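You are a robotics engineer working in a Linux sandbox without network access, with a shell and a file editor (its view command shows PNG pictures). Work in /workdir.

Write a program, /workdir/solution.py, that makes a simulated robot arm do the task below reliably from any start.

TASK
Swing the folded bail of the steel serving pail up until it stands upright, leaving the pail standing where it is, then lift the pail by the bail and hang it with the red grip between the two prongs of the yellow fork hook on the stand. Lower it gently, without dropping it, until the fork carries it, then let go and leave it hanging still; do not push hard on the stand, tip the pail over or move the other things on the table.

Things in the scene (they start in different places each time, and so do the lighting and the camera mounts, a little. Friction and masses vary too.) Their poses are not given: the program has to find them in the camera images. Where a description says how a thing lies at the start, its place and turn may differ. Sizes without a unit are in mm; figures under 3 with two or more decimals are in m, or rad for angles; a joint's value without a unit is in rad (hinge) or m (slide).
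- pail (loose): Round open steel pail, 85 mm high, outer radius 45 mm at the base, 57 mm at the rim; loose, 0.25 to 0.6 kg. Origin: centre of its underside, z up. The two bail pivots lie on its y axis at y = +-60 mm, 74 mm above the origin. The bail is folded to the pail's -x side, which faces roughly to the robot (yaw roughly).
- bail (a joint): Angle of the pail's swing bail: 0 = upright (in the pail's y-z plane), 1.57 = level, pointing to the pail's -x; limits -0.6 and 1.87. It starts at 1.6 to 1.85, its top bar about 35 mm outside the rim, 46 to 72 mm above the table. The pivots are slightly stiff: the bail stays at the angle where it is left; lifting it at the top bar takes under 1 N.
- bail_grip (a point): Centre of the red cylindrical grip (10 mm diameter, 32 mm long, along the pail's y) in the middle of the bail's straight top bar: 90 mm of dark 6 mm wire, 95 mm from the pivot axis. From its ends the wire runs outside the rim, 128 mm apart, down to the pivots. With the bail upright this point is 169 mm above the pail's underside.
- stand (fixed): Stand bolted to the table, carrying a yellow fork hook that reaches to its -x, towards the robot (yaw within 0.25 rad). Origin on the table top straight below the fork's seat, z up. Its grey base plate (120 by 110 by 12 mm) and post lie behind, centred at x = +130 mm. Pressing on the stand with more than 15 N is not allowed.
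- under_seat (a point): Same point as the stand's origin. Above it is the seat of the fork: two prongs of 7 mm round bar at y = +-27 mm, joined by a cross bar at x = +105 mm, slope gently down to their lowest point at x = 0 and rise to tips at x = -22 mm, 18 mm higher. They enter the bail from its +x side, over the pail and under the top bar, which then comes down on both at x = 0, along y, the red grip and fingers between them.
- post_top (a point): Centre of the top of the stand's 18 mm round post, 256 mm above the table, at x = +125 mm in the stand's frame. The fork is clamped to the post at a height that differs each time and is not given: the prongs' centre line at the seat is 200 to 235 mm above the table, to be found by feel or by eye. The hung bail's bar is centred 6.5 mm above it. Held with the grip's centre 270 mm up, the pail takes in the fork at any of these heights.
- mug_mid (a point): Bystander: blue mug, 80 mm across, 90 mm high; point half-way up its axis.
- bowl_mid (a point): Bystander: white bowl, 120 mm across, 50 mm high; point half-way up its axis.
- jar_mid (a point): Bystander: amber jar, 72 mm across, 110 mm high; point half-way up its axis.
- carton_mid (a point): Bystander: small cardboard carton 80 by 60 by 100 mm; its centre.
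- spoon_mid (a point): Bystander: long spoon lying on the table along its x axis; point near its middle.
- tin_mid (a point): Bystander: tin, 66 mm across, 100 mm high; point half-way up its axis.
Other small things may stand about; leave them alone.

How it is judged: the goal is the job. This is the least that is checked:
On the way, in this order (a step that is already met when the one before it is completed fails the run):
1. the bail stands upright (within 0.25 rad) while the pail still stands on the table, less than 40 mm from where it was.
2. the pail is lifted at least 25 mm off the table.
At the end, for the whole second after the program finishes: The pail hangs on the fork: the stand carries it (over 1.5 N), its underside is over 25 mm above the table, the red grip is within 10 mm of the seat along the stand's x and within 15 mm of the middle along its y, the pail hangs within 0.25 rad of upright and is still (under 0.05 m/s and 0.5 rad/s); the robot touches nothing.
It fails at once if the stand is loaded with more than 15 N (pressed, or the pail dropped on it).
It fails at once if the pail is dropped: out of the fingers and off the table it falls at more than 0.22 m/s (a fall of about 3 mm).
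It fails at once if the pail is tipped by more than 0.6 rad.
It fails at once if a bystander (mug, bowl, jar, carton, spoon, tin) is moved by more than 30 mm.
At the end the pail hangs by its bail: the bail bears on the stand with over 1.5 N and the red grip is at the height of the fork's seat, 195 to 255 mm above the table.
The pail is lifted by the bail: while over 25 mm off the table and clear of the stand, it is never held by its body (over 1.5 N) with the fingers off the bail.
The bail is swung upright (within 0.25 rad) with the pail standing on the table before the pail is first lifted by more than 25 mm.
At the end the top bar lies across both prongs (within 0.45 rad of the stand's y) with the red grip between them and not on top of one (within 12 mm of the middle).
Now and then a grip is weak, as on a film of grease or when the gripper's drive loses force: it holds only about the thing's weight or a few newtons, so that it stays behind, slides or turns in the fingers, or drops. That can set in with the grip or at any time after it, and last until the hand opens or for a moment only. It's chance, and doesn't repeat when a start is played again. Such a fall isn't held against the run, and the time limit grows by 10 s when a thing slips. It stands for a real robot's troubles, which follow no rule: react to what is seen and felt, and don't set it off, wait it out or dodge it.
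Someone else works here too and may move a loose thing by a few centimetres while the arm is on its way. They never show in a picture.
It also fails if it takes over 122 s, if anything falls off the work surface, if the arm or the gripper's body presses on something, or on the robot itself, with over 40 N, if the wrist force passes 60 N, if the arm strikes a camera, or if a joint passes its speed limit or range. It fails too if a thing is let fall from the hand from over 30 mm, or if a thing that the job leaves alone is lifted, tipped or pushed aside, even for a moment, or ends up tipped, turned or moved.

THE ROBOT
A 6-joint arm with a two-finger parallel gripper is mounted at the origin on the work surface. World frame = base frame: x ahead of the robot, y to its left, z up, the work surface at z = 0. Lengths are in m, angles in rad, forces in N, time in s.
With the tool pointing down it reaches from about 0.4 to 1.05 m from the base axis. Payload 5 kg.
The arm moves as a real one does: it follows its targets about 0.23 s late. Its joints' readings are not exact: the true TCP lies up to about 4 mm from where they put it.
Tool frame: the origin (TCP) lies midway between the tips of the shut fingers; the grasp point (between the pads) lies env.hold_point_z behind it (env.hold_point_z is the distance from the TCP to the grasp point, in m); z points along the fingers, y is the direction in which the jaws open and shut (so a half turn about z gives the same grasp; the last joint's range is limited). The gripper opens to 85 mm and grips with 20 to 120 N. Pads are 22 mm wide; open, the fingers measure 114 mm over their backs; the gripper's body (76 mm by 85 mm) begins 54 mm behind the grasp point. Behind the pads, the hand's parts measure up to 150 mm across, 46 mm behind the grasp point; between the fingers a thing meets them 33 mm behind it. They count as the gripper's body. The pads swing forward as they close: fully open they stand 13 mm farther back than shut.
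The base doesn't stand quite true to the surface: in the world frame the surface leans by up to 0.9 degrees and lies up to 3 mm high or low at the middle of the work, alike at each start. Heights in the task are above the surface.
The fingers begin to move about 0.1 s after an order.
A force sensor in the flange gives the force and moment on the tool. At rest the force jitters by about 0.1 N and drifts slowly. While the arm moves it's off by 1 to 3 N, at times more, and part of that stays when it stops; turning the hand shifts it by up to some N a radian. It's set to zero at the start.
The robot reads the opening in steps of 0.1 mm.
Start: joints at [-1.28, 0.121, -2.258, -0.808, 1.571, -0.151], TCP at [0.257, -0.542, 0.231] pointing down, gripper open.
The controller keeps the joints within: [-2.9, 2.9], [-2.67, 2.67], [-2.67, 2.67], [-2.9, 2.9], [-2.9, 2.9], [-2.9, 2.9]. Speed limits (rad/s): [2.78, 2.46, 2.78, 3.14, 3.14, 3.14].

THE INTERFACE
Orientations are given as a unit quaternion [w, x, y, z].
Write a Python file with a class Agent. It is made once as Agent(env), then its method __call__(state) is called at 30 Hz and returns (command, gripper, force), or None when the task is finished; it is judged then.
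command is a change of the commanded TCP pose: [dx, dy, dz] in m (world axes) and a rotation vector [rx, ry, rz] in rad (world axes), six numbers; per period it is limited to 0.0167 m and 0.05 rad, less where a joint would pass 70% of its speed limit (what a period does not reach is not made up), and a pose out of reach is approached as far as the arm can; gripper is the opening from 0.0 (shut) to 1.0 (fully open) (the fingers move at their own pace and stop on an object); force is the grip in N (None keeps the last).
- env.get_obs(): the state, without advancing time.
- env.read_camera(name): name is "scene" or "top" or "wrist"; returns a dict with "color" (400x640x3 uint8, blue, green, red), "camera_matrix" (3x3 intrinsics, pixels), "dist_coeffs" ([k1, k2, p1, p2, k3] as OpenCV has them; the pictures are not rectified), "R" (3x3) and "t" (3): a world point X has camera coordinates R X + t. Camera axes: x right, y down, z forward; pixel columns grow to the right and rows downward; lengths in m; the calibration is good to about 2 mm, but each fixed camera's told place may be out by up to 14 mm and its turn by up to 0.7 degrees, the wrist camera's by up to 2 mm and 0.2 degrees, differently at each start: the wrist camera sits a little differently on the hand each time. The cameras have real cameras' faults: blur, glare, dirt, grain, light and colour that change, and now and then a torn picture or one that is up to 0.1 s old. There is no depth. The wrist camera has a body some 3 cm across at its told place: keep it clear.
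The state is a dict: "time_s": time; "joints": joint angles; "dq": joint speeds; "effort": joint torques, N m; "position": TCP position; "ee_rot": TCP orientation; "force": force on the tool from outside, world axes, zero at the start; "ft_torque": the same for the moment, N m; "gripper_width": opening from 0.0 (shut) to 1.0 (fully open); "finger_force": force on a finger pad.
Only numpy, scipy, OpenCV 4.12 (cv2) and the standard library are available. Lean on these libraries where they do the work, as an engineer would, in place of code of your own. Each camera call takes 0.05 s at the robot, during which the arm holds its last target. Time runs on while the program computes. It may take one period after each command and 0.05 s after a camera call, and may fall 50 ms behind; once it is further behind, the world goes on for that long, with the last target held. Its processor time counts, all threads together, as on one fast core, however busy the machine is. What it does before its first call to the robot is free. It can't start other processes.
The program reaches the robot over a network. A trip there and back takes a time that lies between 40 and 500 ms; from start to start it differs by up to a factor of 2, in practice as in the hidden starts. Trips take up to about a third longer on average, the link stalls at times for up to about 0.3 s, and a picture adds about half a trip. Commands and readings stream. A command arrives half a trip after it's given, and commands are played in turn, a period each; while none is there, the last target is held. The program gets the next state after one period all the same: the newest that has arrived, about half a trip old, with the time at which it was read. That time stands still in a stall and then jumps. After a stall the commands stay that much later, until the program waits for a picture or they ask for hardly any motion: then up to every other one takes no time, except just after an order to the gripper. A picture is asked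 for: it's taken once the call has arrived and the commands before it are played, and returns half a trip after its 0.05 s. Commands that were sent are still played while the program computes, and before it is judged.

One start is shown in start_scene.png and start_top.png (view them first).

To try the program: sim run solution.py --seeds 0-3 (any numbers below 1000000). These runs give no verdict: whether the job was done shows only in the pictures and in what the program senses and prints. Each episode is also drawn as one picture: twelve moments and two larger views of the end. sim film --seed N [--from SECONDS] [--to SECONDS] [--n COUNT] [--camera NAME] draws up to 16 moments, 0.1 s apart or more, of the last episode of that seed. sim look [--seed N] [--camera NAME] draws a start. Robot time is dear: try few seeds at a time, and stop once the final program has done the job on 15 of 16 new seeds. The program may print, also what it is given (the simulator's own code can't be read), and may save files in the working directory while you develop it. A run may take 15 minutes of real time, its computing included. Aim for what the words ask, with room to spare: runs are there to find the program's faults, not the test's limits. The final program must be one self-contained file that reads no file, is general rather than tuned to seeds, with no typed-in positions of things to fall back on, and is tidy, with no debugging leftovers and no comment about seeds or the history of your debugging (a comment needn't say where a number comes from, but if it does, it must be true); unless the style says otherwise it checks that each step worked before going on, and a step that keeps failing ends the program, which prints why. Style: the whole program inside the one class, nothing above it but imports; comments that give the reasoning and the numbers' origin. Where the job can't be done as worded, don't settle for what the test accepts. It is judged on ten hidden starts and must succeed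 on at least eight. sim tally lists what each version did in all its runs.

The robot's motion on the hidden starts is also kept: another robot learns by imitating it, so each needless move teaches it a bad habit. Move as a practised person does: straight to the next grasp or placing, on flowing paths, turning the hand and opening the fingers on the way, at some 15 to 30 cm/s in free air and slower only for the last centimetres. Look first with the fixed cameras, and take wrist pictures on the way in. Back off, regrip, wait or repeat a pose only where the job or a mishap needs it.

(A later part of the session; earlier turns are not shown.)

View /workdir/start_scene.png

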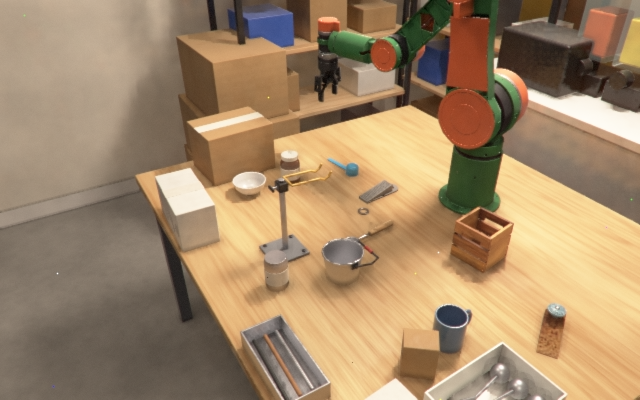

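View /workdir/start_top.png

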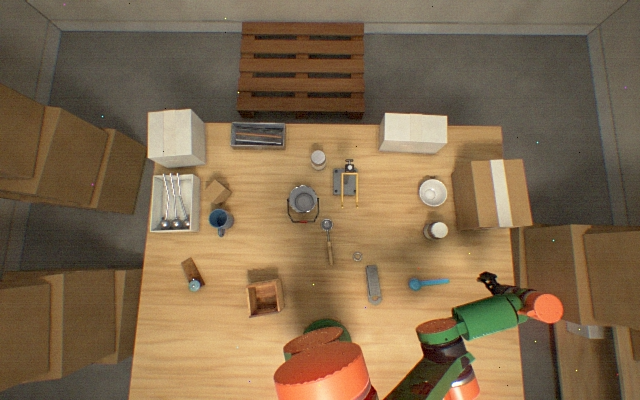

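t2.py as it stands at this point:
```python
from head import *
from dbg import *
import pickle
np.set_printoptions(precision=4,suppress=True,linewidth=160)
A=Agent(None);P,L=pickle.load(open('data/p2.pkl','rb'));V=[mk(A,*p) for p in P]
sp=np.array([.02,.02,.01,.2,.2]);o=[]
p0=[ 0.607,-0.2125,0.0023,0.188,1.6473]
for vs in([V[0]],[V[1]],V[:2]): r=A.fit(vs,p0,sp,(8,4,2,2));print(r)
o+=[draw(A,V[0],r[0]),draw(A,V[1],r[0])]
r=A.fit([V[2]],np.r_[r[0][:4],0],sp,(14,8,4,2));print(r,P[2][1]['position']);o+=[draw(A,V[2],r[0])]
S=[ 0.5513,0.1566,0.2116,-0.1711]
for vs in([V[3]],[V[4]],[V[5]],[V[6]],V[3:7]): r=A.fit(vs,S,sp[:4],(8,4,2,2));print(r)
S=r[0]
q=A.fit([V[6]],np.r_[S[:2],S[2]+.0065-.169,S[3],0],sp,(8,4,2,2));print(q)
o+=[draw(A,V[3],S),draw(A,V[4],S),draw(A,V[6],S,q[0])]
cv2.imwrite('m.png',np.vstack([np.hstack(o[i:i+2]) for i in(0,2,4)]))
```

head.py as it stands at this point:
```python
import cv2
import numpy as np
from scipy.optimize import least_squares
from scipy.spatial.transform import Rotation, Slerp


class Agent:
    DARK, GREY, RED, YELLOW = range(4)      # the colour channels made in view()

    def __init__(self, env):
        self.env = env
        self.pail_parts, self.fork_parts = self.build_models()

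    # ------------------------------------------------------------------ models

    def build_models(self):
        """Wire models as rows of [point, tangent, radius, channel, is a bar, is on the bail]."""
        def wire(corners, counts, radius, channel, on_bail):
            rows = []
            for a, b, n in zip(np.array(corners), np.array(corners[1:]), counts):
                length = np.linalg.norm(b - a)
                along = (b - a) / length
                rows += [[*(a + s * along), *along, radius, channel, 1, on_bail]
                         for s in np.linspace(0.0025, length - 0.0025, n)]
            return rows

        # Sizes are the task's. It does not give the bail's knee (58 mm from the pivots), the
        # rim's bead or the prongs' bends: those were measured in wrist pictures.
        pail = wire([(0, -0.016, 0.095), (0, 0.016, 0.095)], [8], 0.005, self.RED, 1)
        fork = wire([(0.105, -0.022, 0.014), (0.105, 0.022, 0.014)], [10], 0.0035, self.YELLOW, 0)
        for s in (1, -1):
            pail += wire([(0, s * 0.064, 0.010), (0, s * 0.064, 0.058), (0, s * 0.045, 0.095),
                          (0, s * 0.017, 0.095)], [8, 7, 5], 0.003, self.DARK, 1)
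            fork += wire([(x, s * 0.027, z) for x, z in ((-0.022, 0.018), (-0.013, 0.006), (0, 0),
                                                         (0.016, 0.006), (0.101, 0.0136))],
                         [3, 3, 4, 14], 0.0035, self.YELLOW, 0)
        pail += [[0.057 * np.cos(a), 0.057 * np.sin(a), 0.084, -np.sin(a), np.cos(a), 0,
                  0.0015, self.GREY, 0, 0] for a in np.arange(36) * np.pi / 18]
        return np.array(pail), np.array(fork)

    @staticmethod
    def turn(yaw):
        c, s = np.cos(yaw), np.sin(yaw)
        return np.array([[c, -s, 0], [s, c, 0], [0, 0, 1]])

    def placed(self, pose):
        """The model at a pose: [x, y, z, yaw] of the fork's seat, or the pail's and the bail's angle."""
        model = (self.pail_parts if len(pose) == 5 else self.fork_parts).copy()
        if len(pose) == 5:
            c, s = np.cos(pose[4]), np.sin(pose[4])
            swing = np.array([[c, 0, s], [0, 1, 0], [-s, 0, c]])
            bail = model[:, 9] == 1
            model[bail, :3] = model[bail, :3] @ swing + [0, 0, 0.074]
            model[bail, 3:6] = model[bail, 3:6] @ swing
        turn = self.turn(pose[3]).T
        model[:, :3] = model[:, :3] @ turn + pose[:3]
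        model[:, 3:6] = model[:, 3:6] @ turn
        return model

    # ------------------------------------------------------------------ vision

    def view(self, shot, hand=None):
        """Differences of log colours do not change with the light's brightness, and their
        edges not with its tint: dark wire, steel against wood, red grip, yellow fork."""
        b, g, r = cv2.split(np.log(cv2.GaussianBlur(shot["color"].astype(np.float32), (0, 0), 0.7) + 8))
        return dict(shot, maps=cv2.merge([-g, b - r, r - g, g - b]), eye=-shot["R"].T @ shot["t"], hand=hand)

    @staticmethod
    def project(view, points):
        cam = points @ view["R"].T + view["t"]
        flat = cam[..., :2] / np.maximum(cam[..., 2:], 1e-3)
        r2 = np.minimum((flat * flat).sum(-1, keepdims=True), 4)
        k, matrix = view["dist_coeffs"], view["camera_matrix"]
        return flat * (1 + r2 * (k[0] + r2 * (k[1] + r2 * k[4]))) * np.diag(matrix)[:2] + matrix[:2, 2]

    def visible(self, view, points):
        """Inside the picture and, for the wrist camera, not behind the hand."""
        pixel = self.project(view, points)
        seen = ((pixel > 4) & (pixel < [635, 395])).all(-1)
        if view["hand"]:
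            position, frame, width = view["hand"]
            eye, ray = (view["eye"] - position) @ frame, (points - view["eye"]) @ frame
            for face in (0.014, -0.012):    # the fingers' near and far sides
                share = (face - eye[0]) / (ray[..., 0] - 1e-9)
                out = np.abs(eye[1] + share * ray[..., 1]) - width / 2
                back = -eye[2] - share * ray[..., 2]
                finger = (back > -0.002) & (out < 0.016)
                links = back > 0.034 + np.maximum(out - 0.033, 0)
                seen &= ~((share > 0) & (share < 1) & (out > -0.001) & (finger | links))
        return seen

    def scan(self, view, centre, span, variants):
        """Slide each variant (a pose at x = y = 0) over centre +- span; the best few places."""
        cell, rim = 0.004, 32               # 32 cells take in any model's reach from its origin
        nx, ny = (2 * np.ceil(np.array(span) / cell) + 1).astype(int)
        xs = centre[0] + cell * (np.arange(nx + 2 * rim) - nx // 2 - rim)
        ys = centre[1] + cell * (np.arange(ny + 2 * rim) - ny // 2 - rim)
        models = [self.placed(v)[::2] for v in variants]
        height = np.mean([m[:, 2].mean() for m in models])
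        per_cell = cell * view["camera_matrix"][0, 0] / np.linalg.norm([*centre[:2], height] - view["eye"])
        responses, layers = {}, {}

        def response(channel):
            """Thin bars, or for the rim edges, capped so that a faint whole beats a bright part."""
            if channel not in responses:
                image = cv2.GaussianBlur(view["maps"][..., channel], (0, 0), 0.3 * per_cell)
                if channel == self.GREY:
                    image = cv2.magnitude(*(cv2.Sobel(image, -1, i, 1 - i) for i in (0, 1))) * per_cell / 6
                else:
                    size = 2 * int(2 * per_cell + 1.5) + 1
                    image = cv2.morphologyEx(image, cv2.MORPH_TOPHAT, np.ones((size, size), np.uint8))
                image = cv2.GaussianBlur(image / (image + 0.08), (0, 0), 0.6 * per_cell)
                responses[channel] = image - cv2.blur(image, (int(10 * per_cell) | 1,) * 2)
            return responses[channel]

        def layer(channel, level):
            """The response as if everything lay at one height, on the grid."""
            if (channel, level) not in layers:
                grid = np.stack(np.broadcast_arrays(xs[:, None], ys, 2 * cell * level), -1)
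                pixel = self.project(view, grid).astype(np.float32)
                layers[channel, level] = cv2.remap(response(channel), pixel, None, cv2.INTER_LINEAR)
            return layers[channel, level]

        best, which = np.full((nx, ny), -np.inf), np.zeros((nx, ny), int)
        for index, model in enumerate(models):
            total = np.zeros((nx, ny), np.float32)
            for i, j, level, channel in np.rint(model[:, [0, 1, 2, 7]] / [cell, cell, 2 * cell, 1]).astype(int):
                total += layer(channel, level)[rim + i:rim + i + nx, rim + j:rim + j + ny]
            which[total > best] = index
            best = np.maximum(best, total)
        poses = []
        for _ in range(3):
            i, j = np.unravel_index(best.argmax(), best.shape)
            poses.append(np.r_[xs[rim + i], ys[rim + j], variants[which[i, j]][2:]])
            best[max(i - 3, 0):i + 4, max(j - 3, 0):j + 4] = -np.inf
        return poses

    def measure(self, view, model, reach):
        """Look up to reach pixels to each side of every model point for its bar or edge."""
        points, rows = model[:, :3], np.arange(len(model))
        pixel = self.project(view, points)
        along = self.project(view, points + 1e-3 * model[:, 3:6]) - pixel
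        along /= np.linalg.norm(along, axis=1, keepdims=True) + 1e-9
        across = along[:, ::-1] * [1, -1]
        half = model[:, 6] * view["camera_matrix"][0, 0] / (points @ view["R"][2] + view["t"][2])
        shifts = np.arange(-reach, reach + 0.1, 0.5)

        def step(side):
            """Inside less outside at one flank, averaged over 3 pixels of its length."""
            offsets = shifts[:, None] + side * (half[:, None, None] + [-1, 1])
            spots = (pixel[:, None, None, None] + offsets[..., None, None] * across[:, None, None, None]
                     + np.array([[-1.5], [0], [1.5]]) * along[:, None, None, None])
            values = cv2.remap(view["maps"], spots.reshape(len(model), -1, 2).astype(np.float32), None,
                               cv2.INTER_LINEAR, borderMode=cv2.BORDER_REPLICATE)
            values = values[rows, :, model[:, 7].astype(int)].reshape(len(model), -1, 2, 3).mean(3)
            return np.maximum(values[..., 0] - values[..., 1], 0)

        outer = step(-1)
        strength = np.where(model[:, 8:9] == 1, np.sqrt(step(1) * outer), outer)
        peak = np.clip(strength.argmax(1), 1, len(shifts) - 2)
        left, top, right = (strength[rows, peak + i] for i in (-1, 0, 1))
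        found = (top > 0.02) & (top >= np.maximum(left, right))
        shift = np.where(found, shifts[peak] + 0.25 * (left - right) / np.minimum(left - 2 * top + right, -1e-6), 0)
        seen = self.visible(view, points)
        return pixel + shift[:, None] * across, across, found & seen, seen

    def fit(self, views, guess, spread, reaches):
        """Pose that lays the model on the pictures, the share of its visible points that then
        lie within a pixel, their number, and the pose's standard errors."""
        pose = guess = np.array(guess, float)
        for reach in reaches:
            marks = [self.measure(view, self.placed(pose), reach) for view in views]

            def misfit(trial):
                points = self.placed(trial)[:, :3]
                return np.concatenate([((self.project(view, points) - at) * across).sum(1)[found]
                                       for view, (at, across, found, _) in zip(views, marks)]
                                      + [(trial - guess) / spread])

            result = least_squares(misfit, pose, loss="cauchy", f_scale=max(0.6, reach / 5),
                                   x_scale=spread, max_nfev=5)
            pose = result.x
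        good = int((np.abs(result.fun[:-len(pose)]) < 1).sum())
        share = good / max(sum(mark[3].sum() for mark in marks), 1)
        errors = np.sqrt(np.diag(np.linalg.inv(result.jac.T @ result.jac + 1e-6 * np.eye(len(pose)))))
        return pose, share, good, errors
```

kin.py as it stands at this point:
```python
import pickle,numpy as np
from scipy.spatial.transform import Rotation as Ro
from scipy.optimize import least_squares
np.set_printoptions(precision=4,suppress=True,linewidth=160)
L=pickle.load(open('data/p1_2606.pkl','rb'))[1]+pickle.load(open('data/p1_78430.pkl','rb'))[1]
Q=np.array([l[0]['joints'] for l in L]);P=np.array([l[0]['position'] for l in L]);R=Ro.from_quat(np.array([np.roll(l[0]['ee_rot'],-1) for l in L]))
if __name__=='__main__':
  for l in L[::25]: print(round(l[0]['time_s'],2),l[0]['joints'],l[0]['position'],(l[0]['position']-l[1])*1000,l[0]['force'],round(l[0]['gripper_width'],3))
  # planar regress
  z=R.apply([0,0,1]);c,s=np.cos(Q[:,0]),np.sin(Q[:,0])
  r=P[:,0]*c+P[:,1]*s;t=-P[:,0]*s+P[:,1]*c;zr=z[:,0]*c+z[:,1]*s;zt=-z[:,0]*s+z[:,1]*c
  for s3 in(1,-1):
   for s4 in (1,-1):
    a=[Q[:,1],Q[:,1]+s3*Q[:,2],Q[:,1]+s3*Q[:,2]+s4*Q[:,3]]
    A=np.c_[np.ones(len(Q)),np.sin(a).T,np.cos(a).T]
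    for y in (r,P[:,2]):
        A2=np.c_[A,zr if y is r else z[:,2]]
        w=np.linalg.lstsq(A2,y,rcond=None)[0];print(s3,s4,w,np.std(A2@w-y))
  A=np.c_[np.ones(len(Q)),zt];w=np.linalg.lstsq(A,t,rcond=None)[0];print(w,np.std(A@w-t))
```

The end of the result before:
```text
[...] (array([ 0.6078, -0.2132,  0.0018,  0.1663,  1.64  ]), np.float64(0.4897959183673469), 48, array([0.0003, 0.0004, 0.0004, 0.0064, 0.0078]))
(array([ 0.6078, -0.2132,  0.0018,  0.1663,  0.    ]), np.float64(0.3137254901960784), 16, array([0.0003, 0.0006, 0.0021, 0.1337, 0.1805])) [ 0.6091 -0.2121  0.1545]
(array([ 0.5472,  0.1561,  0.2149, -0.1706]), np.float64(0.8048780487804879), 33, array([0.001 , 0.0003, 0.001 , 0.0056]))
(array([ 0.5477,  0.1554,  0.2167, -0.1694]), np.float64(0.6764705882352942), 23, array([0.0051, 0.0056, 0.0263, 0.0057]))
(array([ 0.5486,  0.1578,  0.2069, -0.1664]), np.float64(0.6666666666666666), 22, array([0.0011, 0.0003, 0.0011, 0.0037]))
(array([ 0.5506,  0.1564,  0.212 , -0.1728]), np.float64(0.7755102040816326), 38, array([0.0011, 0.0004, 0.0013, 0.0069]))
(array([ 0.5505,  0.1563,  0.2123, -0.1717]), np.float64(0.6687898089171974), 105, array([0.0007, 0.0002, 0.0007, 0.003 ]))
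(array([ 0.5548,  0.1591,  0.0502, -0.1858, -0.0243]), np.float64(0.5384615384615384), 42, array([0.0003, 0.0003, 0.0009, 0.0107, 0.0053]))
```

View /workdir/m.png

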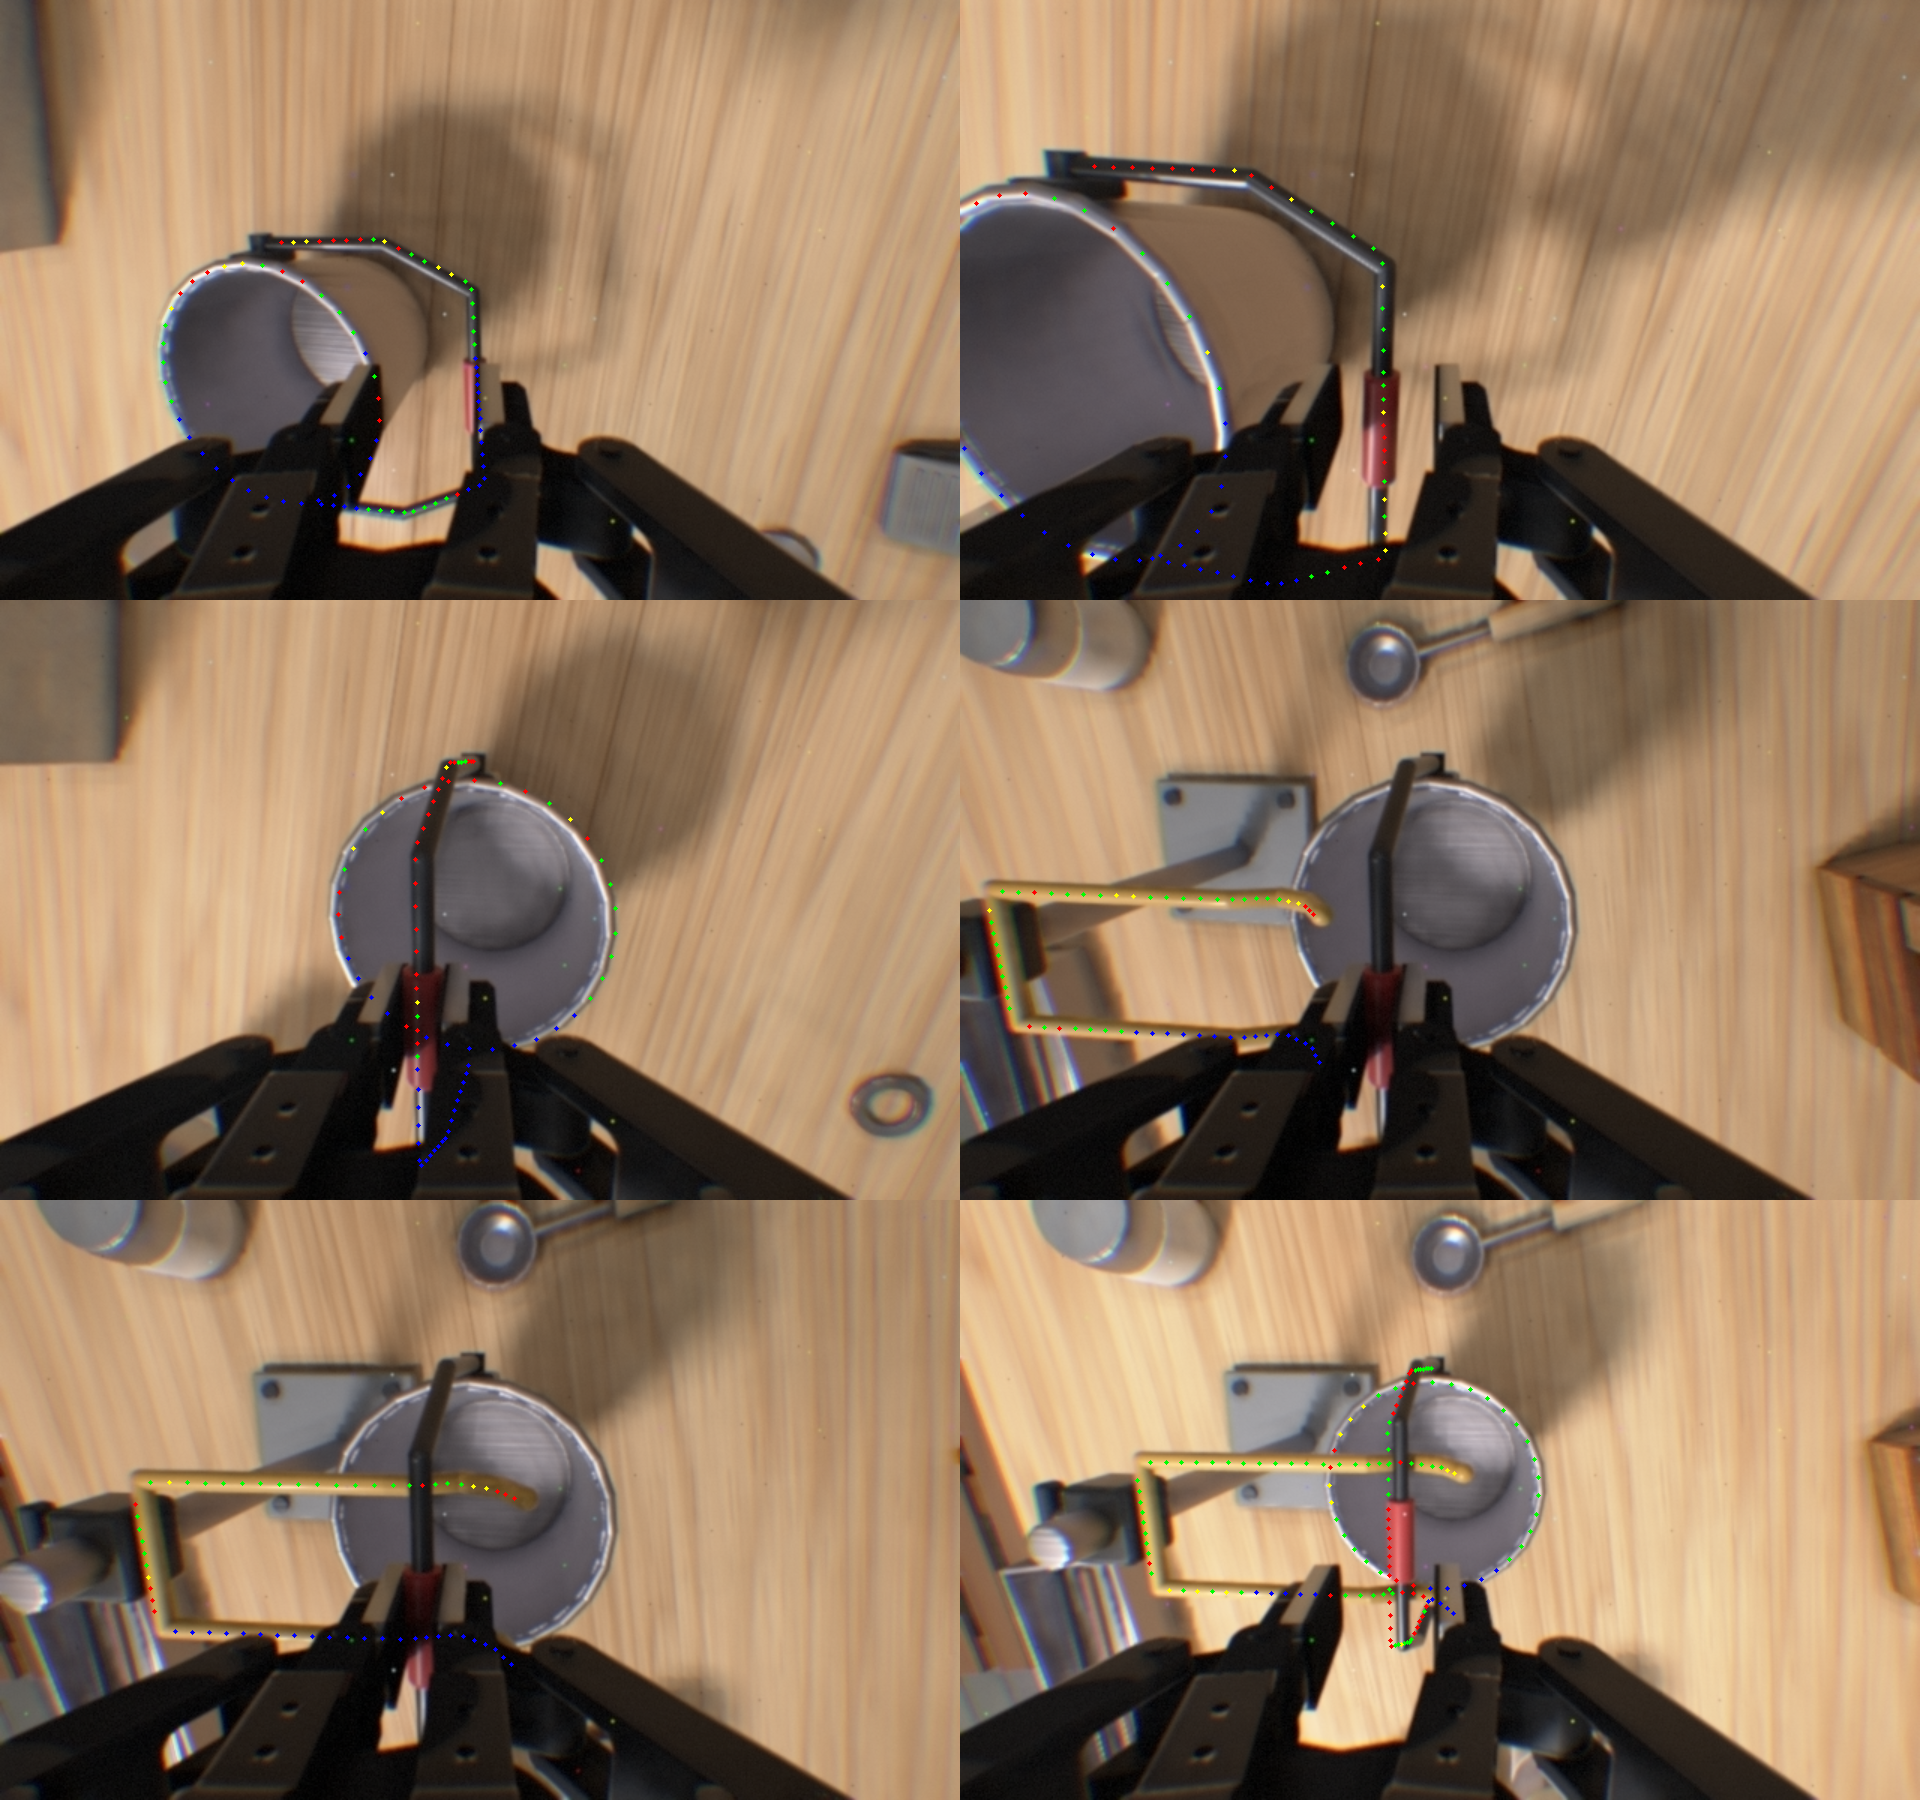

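```bash
cd /workdir; python3 - <<'E'
s=open('head.py').read()
a=s.index("    def fit(self")
s=s[:a]+'''    def fit(self, views, guess, spread, reaches):
        """The pose that lays the model on the pictures, the share of the model's visible points
        that then match, and the pose's standard errors. The guess is good to about spread."""
        pose = guess = np.array(guess, float)
        for reach in reaches:
            marks = [self.measure(view, self.placed(pose), reach) for view in views]

            def misfit(trial):
                points = self.placed(trial)[:, :3]
                return np.concatenate([((self.project(view, points) - at) * across).sum(1)[found]
                                       for view, (at, across, found, _) in zip(views, marks)])

            # Gauss-Newton with Cauchy weights, which discount marks that lie on something else.
            error, slope = misfit(pose), approx_fprime(pose, misfit, 1e-6).reshape(-1, len(pose))
            step = np.zeros(len(pose))
            for scale in np.geomspace(reach, max(0.7, reach / 5), 6):
                weight = 1 / (1 + ((error + slope @ step) / scale) ** 2)
                covariance = np.linalg.inv(slope.T * weight @ slope + np.diag(np.power(spread, -2.0)))
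                step = covariance @ ((guess - pose) / np.square(spread) - slope.T * weight @ error)
            pose = pose + step
        visible = sum(mark[3].sum() for mark in marks)
        return pose, (np.abs(misfit(pose)) < 1.2).sum() / max(visible, 25), np.sqrt(np.diag(covariance))
'''
s=s.replace("import least_squares","import approx_fprime").replace("back > 0.034 + np.maximum(out - 0.033, 0)","back > 0.042 + np.maximum(out - 0.033, 0)")
s=s.replace("(out > -0.001) & (finger | links))","((out > -0.001) & (finger | links) | (back > 0.073)))")
open('head.py','w').write(s)
E
cat >> t2.py <<'E'
for f in('data/p1_2606.pkl','data/p1_78430.pkl'):
    pics=pickle.load(open(f,'rb'))[0]
    for i,(t,c,st) in enumerate(pics):
        g={('2',True):[0.6128,-0.2416,0,.38,1.62],('7',True):[.652,.116,0,-.4,1.8],('2',False):[.5225,.2817,.2223,-.04],('7',False):[.5467,-.264,.2144,-.223]}[f[8],t=='p']
        print(t,A.fit([mk(A,c,st)],np.array(g)+.003,sp[:len(g)],(10,5,3,2)))
E
python3 t2.py
```

View /workdir/m.png

```text
(array([ 0.607 , -0.2125,  0.0021,  0.1893,  1.6446]), np.float64(0.6938775510204082), array([0.0004, 0.0003, 0.0005, 0.0074, 0.0106]))
(array([ 0.6144, -0.2114, -0.0046,  0.1212,  1.7499]), np.float64(0.6666666666666666), array([0.0007, 0.0003, 0.0006, 0.005 , 0.0202]))
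(array([ 0.6077, -0.2132,  0.0019,  0.1689,  1.6371]), np.float64(0.5543478260869565), array([0.0003, 0.0003, 0.0004, 0.0044, 0.0061]))
(array([ 0.6108, -0.2096, -0.0029,  0.1556,  0.034 ]), np.float64(0.8679245283018868), array([0.0002, 0.0002, 0.0007, 0.0049, 0.003 ])) [ 0.6091 -0.2121  0.1545]
(array([ 0.5479,  0.1561,  0.2142, -0.1721]), np.float64(0.8604651162790697), array([0.0008, 0.0002, 0.0007, 0.0045]))
(array([ 0.5464,  0.1551,  0.2196, -0.171 ]), np.float64(0.8857142857142857), array([0.001 , 0.0002, 0.0011, 0.0037]))
(array([ 0.5461,  0.1545,  0.2189, -0.1672]), np.float64(0.9411764705882353), array([0.0007, 0.0001, 0.0006, 0.0033]))
(array([ 0.5505,  0.1563,  0.2121, -0.1722]), np.float64(0.8571428571428571), array([0.0007, 0.0002, 0.0008, 0.0039]))
(array([ 0.5505,  0.1562,  0.2124, -0.1716]), np.float64(0.7160493827160493), array([0.0005, 0.0001, 0.0005, 0.002 ]))
(array([ 0.5547,  0.159 ,  0.0476, -0.174 ,  0.0193]), np.float64(0.8831168831168831), array([0.0002, 0.0002, 0.0006, 0.0034, 0.003 ]))
p (array([ 0.6131, -0.2413, -0.0012,  0.3851,  1.6114]), np.float64(0.9523809523809523), array([0.0006, 0.0003, 0.0007, 0.0065, 0.0088]))
p (array([ 0.6132, -0.2413, -0.0009,  0.3855,  1.6168]), np.float64(0.85), array([0.0004, 0.0002, 0.0005, 0.0052, 0.0074]))
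p (array([ 0.6111, -0.241 ,  0.0014,  0.3903,  1.5913]), np.float64(0.7307692307692307), array([0.001 , 0.0003, 0.0008, 0.0059, 0.0183]))
p (array([ 0.6126, -0.2424, -0.0012,  0.3869,  1.6271]), np.float64(0.9459459459459459), array([0.0002, 0.0002, 0.0007, 0.0066, 0.0113]))
p (array([ 0.6127, -0.2424, -0.0012,  0.3912,  1.6378]), np.float64(0.9642857142857143), array([0.0003, 0.0003, 0.001 , 0.0085, 0.0266]))
s (array([ 0.5249,  0.2817,  0.2223, -0.0451]), np.float64(0.9482758620689655), array([0.0005, 0.0002, 0.0008, 0.0028]))
s (array([ 0.5221,  0.2829,  0.2253, -0.0454]), np.float64(0.7837837837837838), array([0.0008, 0.0005, 0.0012, 0.0045]))
s (array([ 0.5229,  0.2823,  0.2246, -0.0414]), np.float64(0.8823529411764706), array([0.0006, 0.0006, 0.0017, 0.0045]))
s (array([ 0.5232,  0.2815,  0.2219, -0.0442]), np.float64(0.9827586206896551), array([0.0003, 0.0001, 0.0008, 0.0025]))
s (array([ 0.5231,  0.2817,  0.2246, -0.0339]), np.float64(0.8222222222222222), array([0.0011, 0.0005, 0.0011, 0.0071]))
p (array([ 0.6353,  0.1242,  0.    , -0.4075,  1.7949]), np.float64(0.9404761904761905), array([0.0003, 0.0004, 0.0008, 0.0073, 0.0183]))
p (array([ 0.6352,  0.1245,  0.0002, -0.4057,  1.7895]), np.float64(0.9642857142857143), array([0.0002, 0.0003, 0.0006, 0.0062, 0.0151]))
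p (array([ 0.652 ,  0.1156,  0.0003, -0.3995,  1.7897]), np.float64(0.8787878787878788), array([0.0002, 0.0003, 0.0005, 0.006 , 0.0139]))
p (array([ 0.6516,  0.1159, -0.0016, -0.4083,  1.7833]), np.float64(0.9743589743589743), array([0.0003, 0.0003, 0.0009, 0.0066, 0.0095]))
p (array([ 0.6519,  0.1163,  0.0001, -0.4001,  1.8069]), np.float64(0.8928571428571429), array([0.0004, 0.0005, 0.0016, 0.0084, 0.0213]))
s (array([ 0.5475, -0.2642,  0.2127, -0.2228]), np.float64(0.9482758620689655), array([0.0005, 0.0003, 0.0013, 0.0032]))
s (array([ 0.5467, -0.264 ,  0.2142, -0.2213]), np.float64(0.9795918367346939), array([0.0004, 0.0004, 0.0012, 0.004 ]))
s (array([ 0.5469, -0.2641,  0.2137, -0.2238]), np.float64(0.9772727272727273), array([0.0003, 0.0005, 0.0019, 0.0038]))
s (array([ 0.547 , -0.2642,  0.2126, -0.2224]), np.float64(1.0), array([0.0002, 0.0002, 0.0013, 0.0031]))
s (array([ 0.5478, -0.2639,  0.2159, -0.2231]), np.float64(1.0), array([0.0006, 0.0005, 0.0011, 0.0041]))
```

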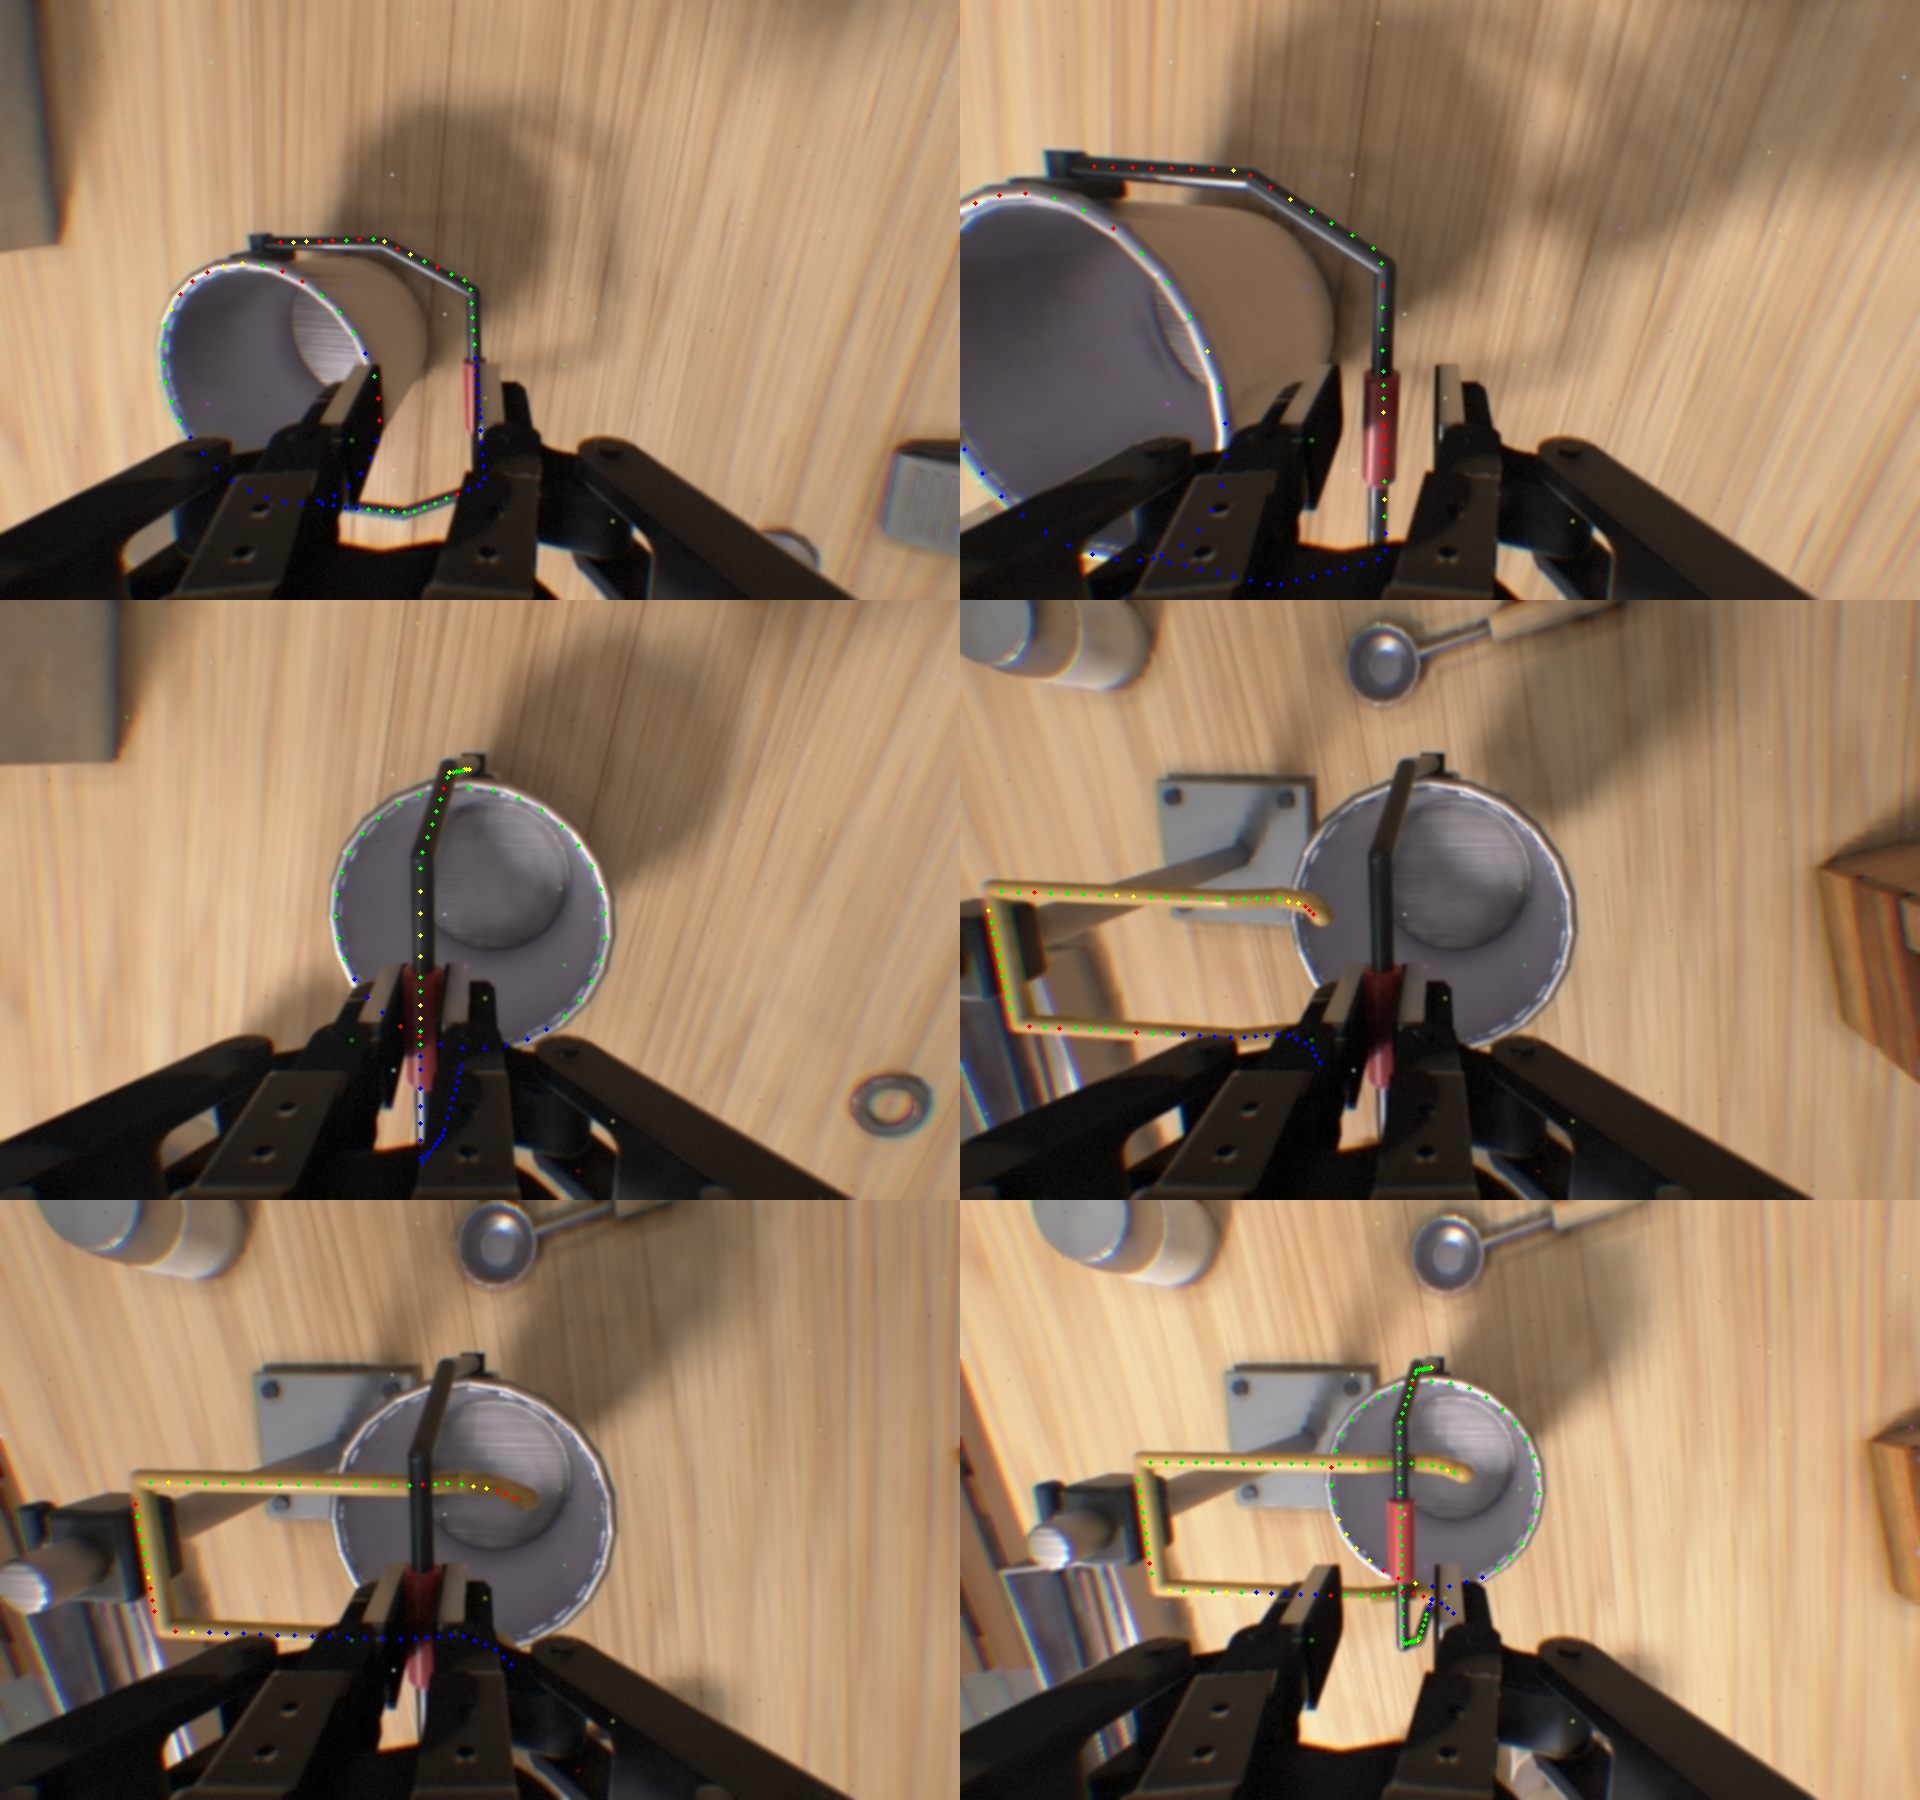

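```bash
cd /workdir; cat > ca.py <<'E'
import pickle,glob,numpy as np,cv2
def ca(I):
    I=cv2.GaussianBlur(I.astype(np.float32),(0,0),1);b,g,r=cv2.split(I)
    hp=lambda x:x-cv2.GaussianBlur(x,(0,0),2.5)
    G=hp(g);out=[]
    for c in(b,r):
        C=hp(c);best=[]
        ks=np.arange(-.012,.0121,.0005)
        for k in ks:
            M=np.array([[1+k,0,-k*320],[0,1+k,-k*200]]);W=cv2.warpAffine(C,M,(640,400),flags=cv2.INTER_CUBIC|cv2.WARP_INVERSE_MAP)[8:-8,8:-8]
            best.append(np.corrcoef(W.ravel(),G[8:-8,8:-8].ravel())[0,1])
        out.append(round(ks[np.argmax(best)],4))
    return out
for f in sorted(glob.glob('data/start_*'))[:12]:
    d=pickle.load(open(f,'rb'));print(ca(d['wrist']['color']),ca(d['top']['color']))
for f in('data/p1_2606.pkl','data/p1_78430.pkl'): print([ca(p[1]['color']) for p in pickle.load(open(f,'rb'))[0][::2]])
P=pickle.load(open('data/p2.pkl','rb'))[0];print([ca(p[0]['color']) for p in P])
o=[]
for i,x,y in((0,90,140),(3,0,160),(4,60,160)):
    I=P[i][0]['color'][y:y+150,x:x+250].astype(np.float32);b,g,r=cv2.split(I);lb,lg,lr=cv2.split(np.log(I+8))
    n=lambda F:cv2.cvtColor(cv2.normalize(F,None,0,255,cv2.NORM_MINMAX).astype(np.uint8),cv2.COLOR_GRAY2BGR)
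    o.append(cv2.resize(np.hstack([I.astype(np.uint8),n(r-b),n(lg-lb) if i else n(lr-lb)]),None,fx=2.6,fy=2.6,interpolation=cv2.INTER_CUBIC))
cv2.imwrite('m.png',np.vstack(o))
E
python3 ca.py
```

View /workdir/m.png

```text
[np.float64(-0.0055), np.float64(0.006)] [np.float64(-0.002), np.float64(0.002)]
[np.float64(-0.004), np.float64(0.0045)] [np.float64(-0.002), np.float64(0.002)]
[np.float64(-0.0045), np.float64(0.005)] [np.float64(-0.0015), np.float64(0.002)]
[np.float64(-0.0045), np.float64(0.005)] [np.float64(-0.002), np.float64(0.002)]
[np.float64(-0.0045), np.float64(0.0045)] [np.float64(-0.002), np.float64(0.002)]
[np.float64(-0.0045), np.float64(0.0045)] [np.float64(-0.002), np.float64(0.002)]
[np.float64(-0.004), np.float64(0.0045)] [np.float64(-0.0015), np.float64(0.002)]
[np.float64(-0.0045), np.float64(0.0045)] [np.float64(-0.002), np.float64(0.002)]
[np.float64(-0.0045), np.float64(0.0045)] [np.float64(-0.002), np.float64(0.0025)]
[np.float64(-0.0045), np.float64(0.005)] [np.float64(-0.0015), np.float64(0.0015)]
[np.float64(-0.005), np.float64(0.005)] [np.float64(-0.002), np.float64(0.002)]
[np.float64(-0.0045), np.float64(0.005)] [np.float64(-0.002), np.float64(0.0025)]
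[[np.float64(-0.0045), np.float64(0.0045)], [np.float64(-0.004), np.float64(0.0045)], [np.float64(-0.0055), np.float64(0.0045)], [np.float64(-0.0045), np.float64(0.0045)], [np.float64(-0.0055), np.float64(0.005)]]
[[np.float64(-0.004), np.float64(0.0045)], [np.float64(-0.004), np.float64(0.0045)], [np.float64(-0.0045), np.float64(0.005)], [np.float64(-0.0045), np.float64(0.0045)], [np.float64(-0.0045), np.float64(0.0045)]]
[[np.float64(-0.0045), np.float64(0.0045)], [np.float64(-0.0055), np.float64(0.005)], [np.float64(-0.004), np.float64(0.004)], [np.float64(-0.0055), np.float64(0.005)], [np.float64(-0.0055), np.float64(0.005)], [np.float64(-0.0055), np.float64(0.005)], [np.float64(-0.0055), np.float64(0.005)]]
```

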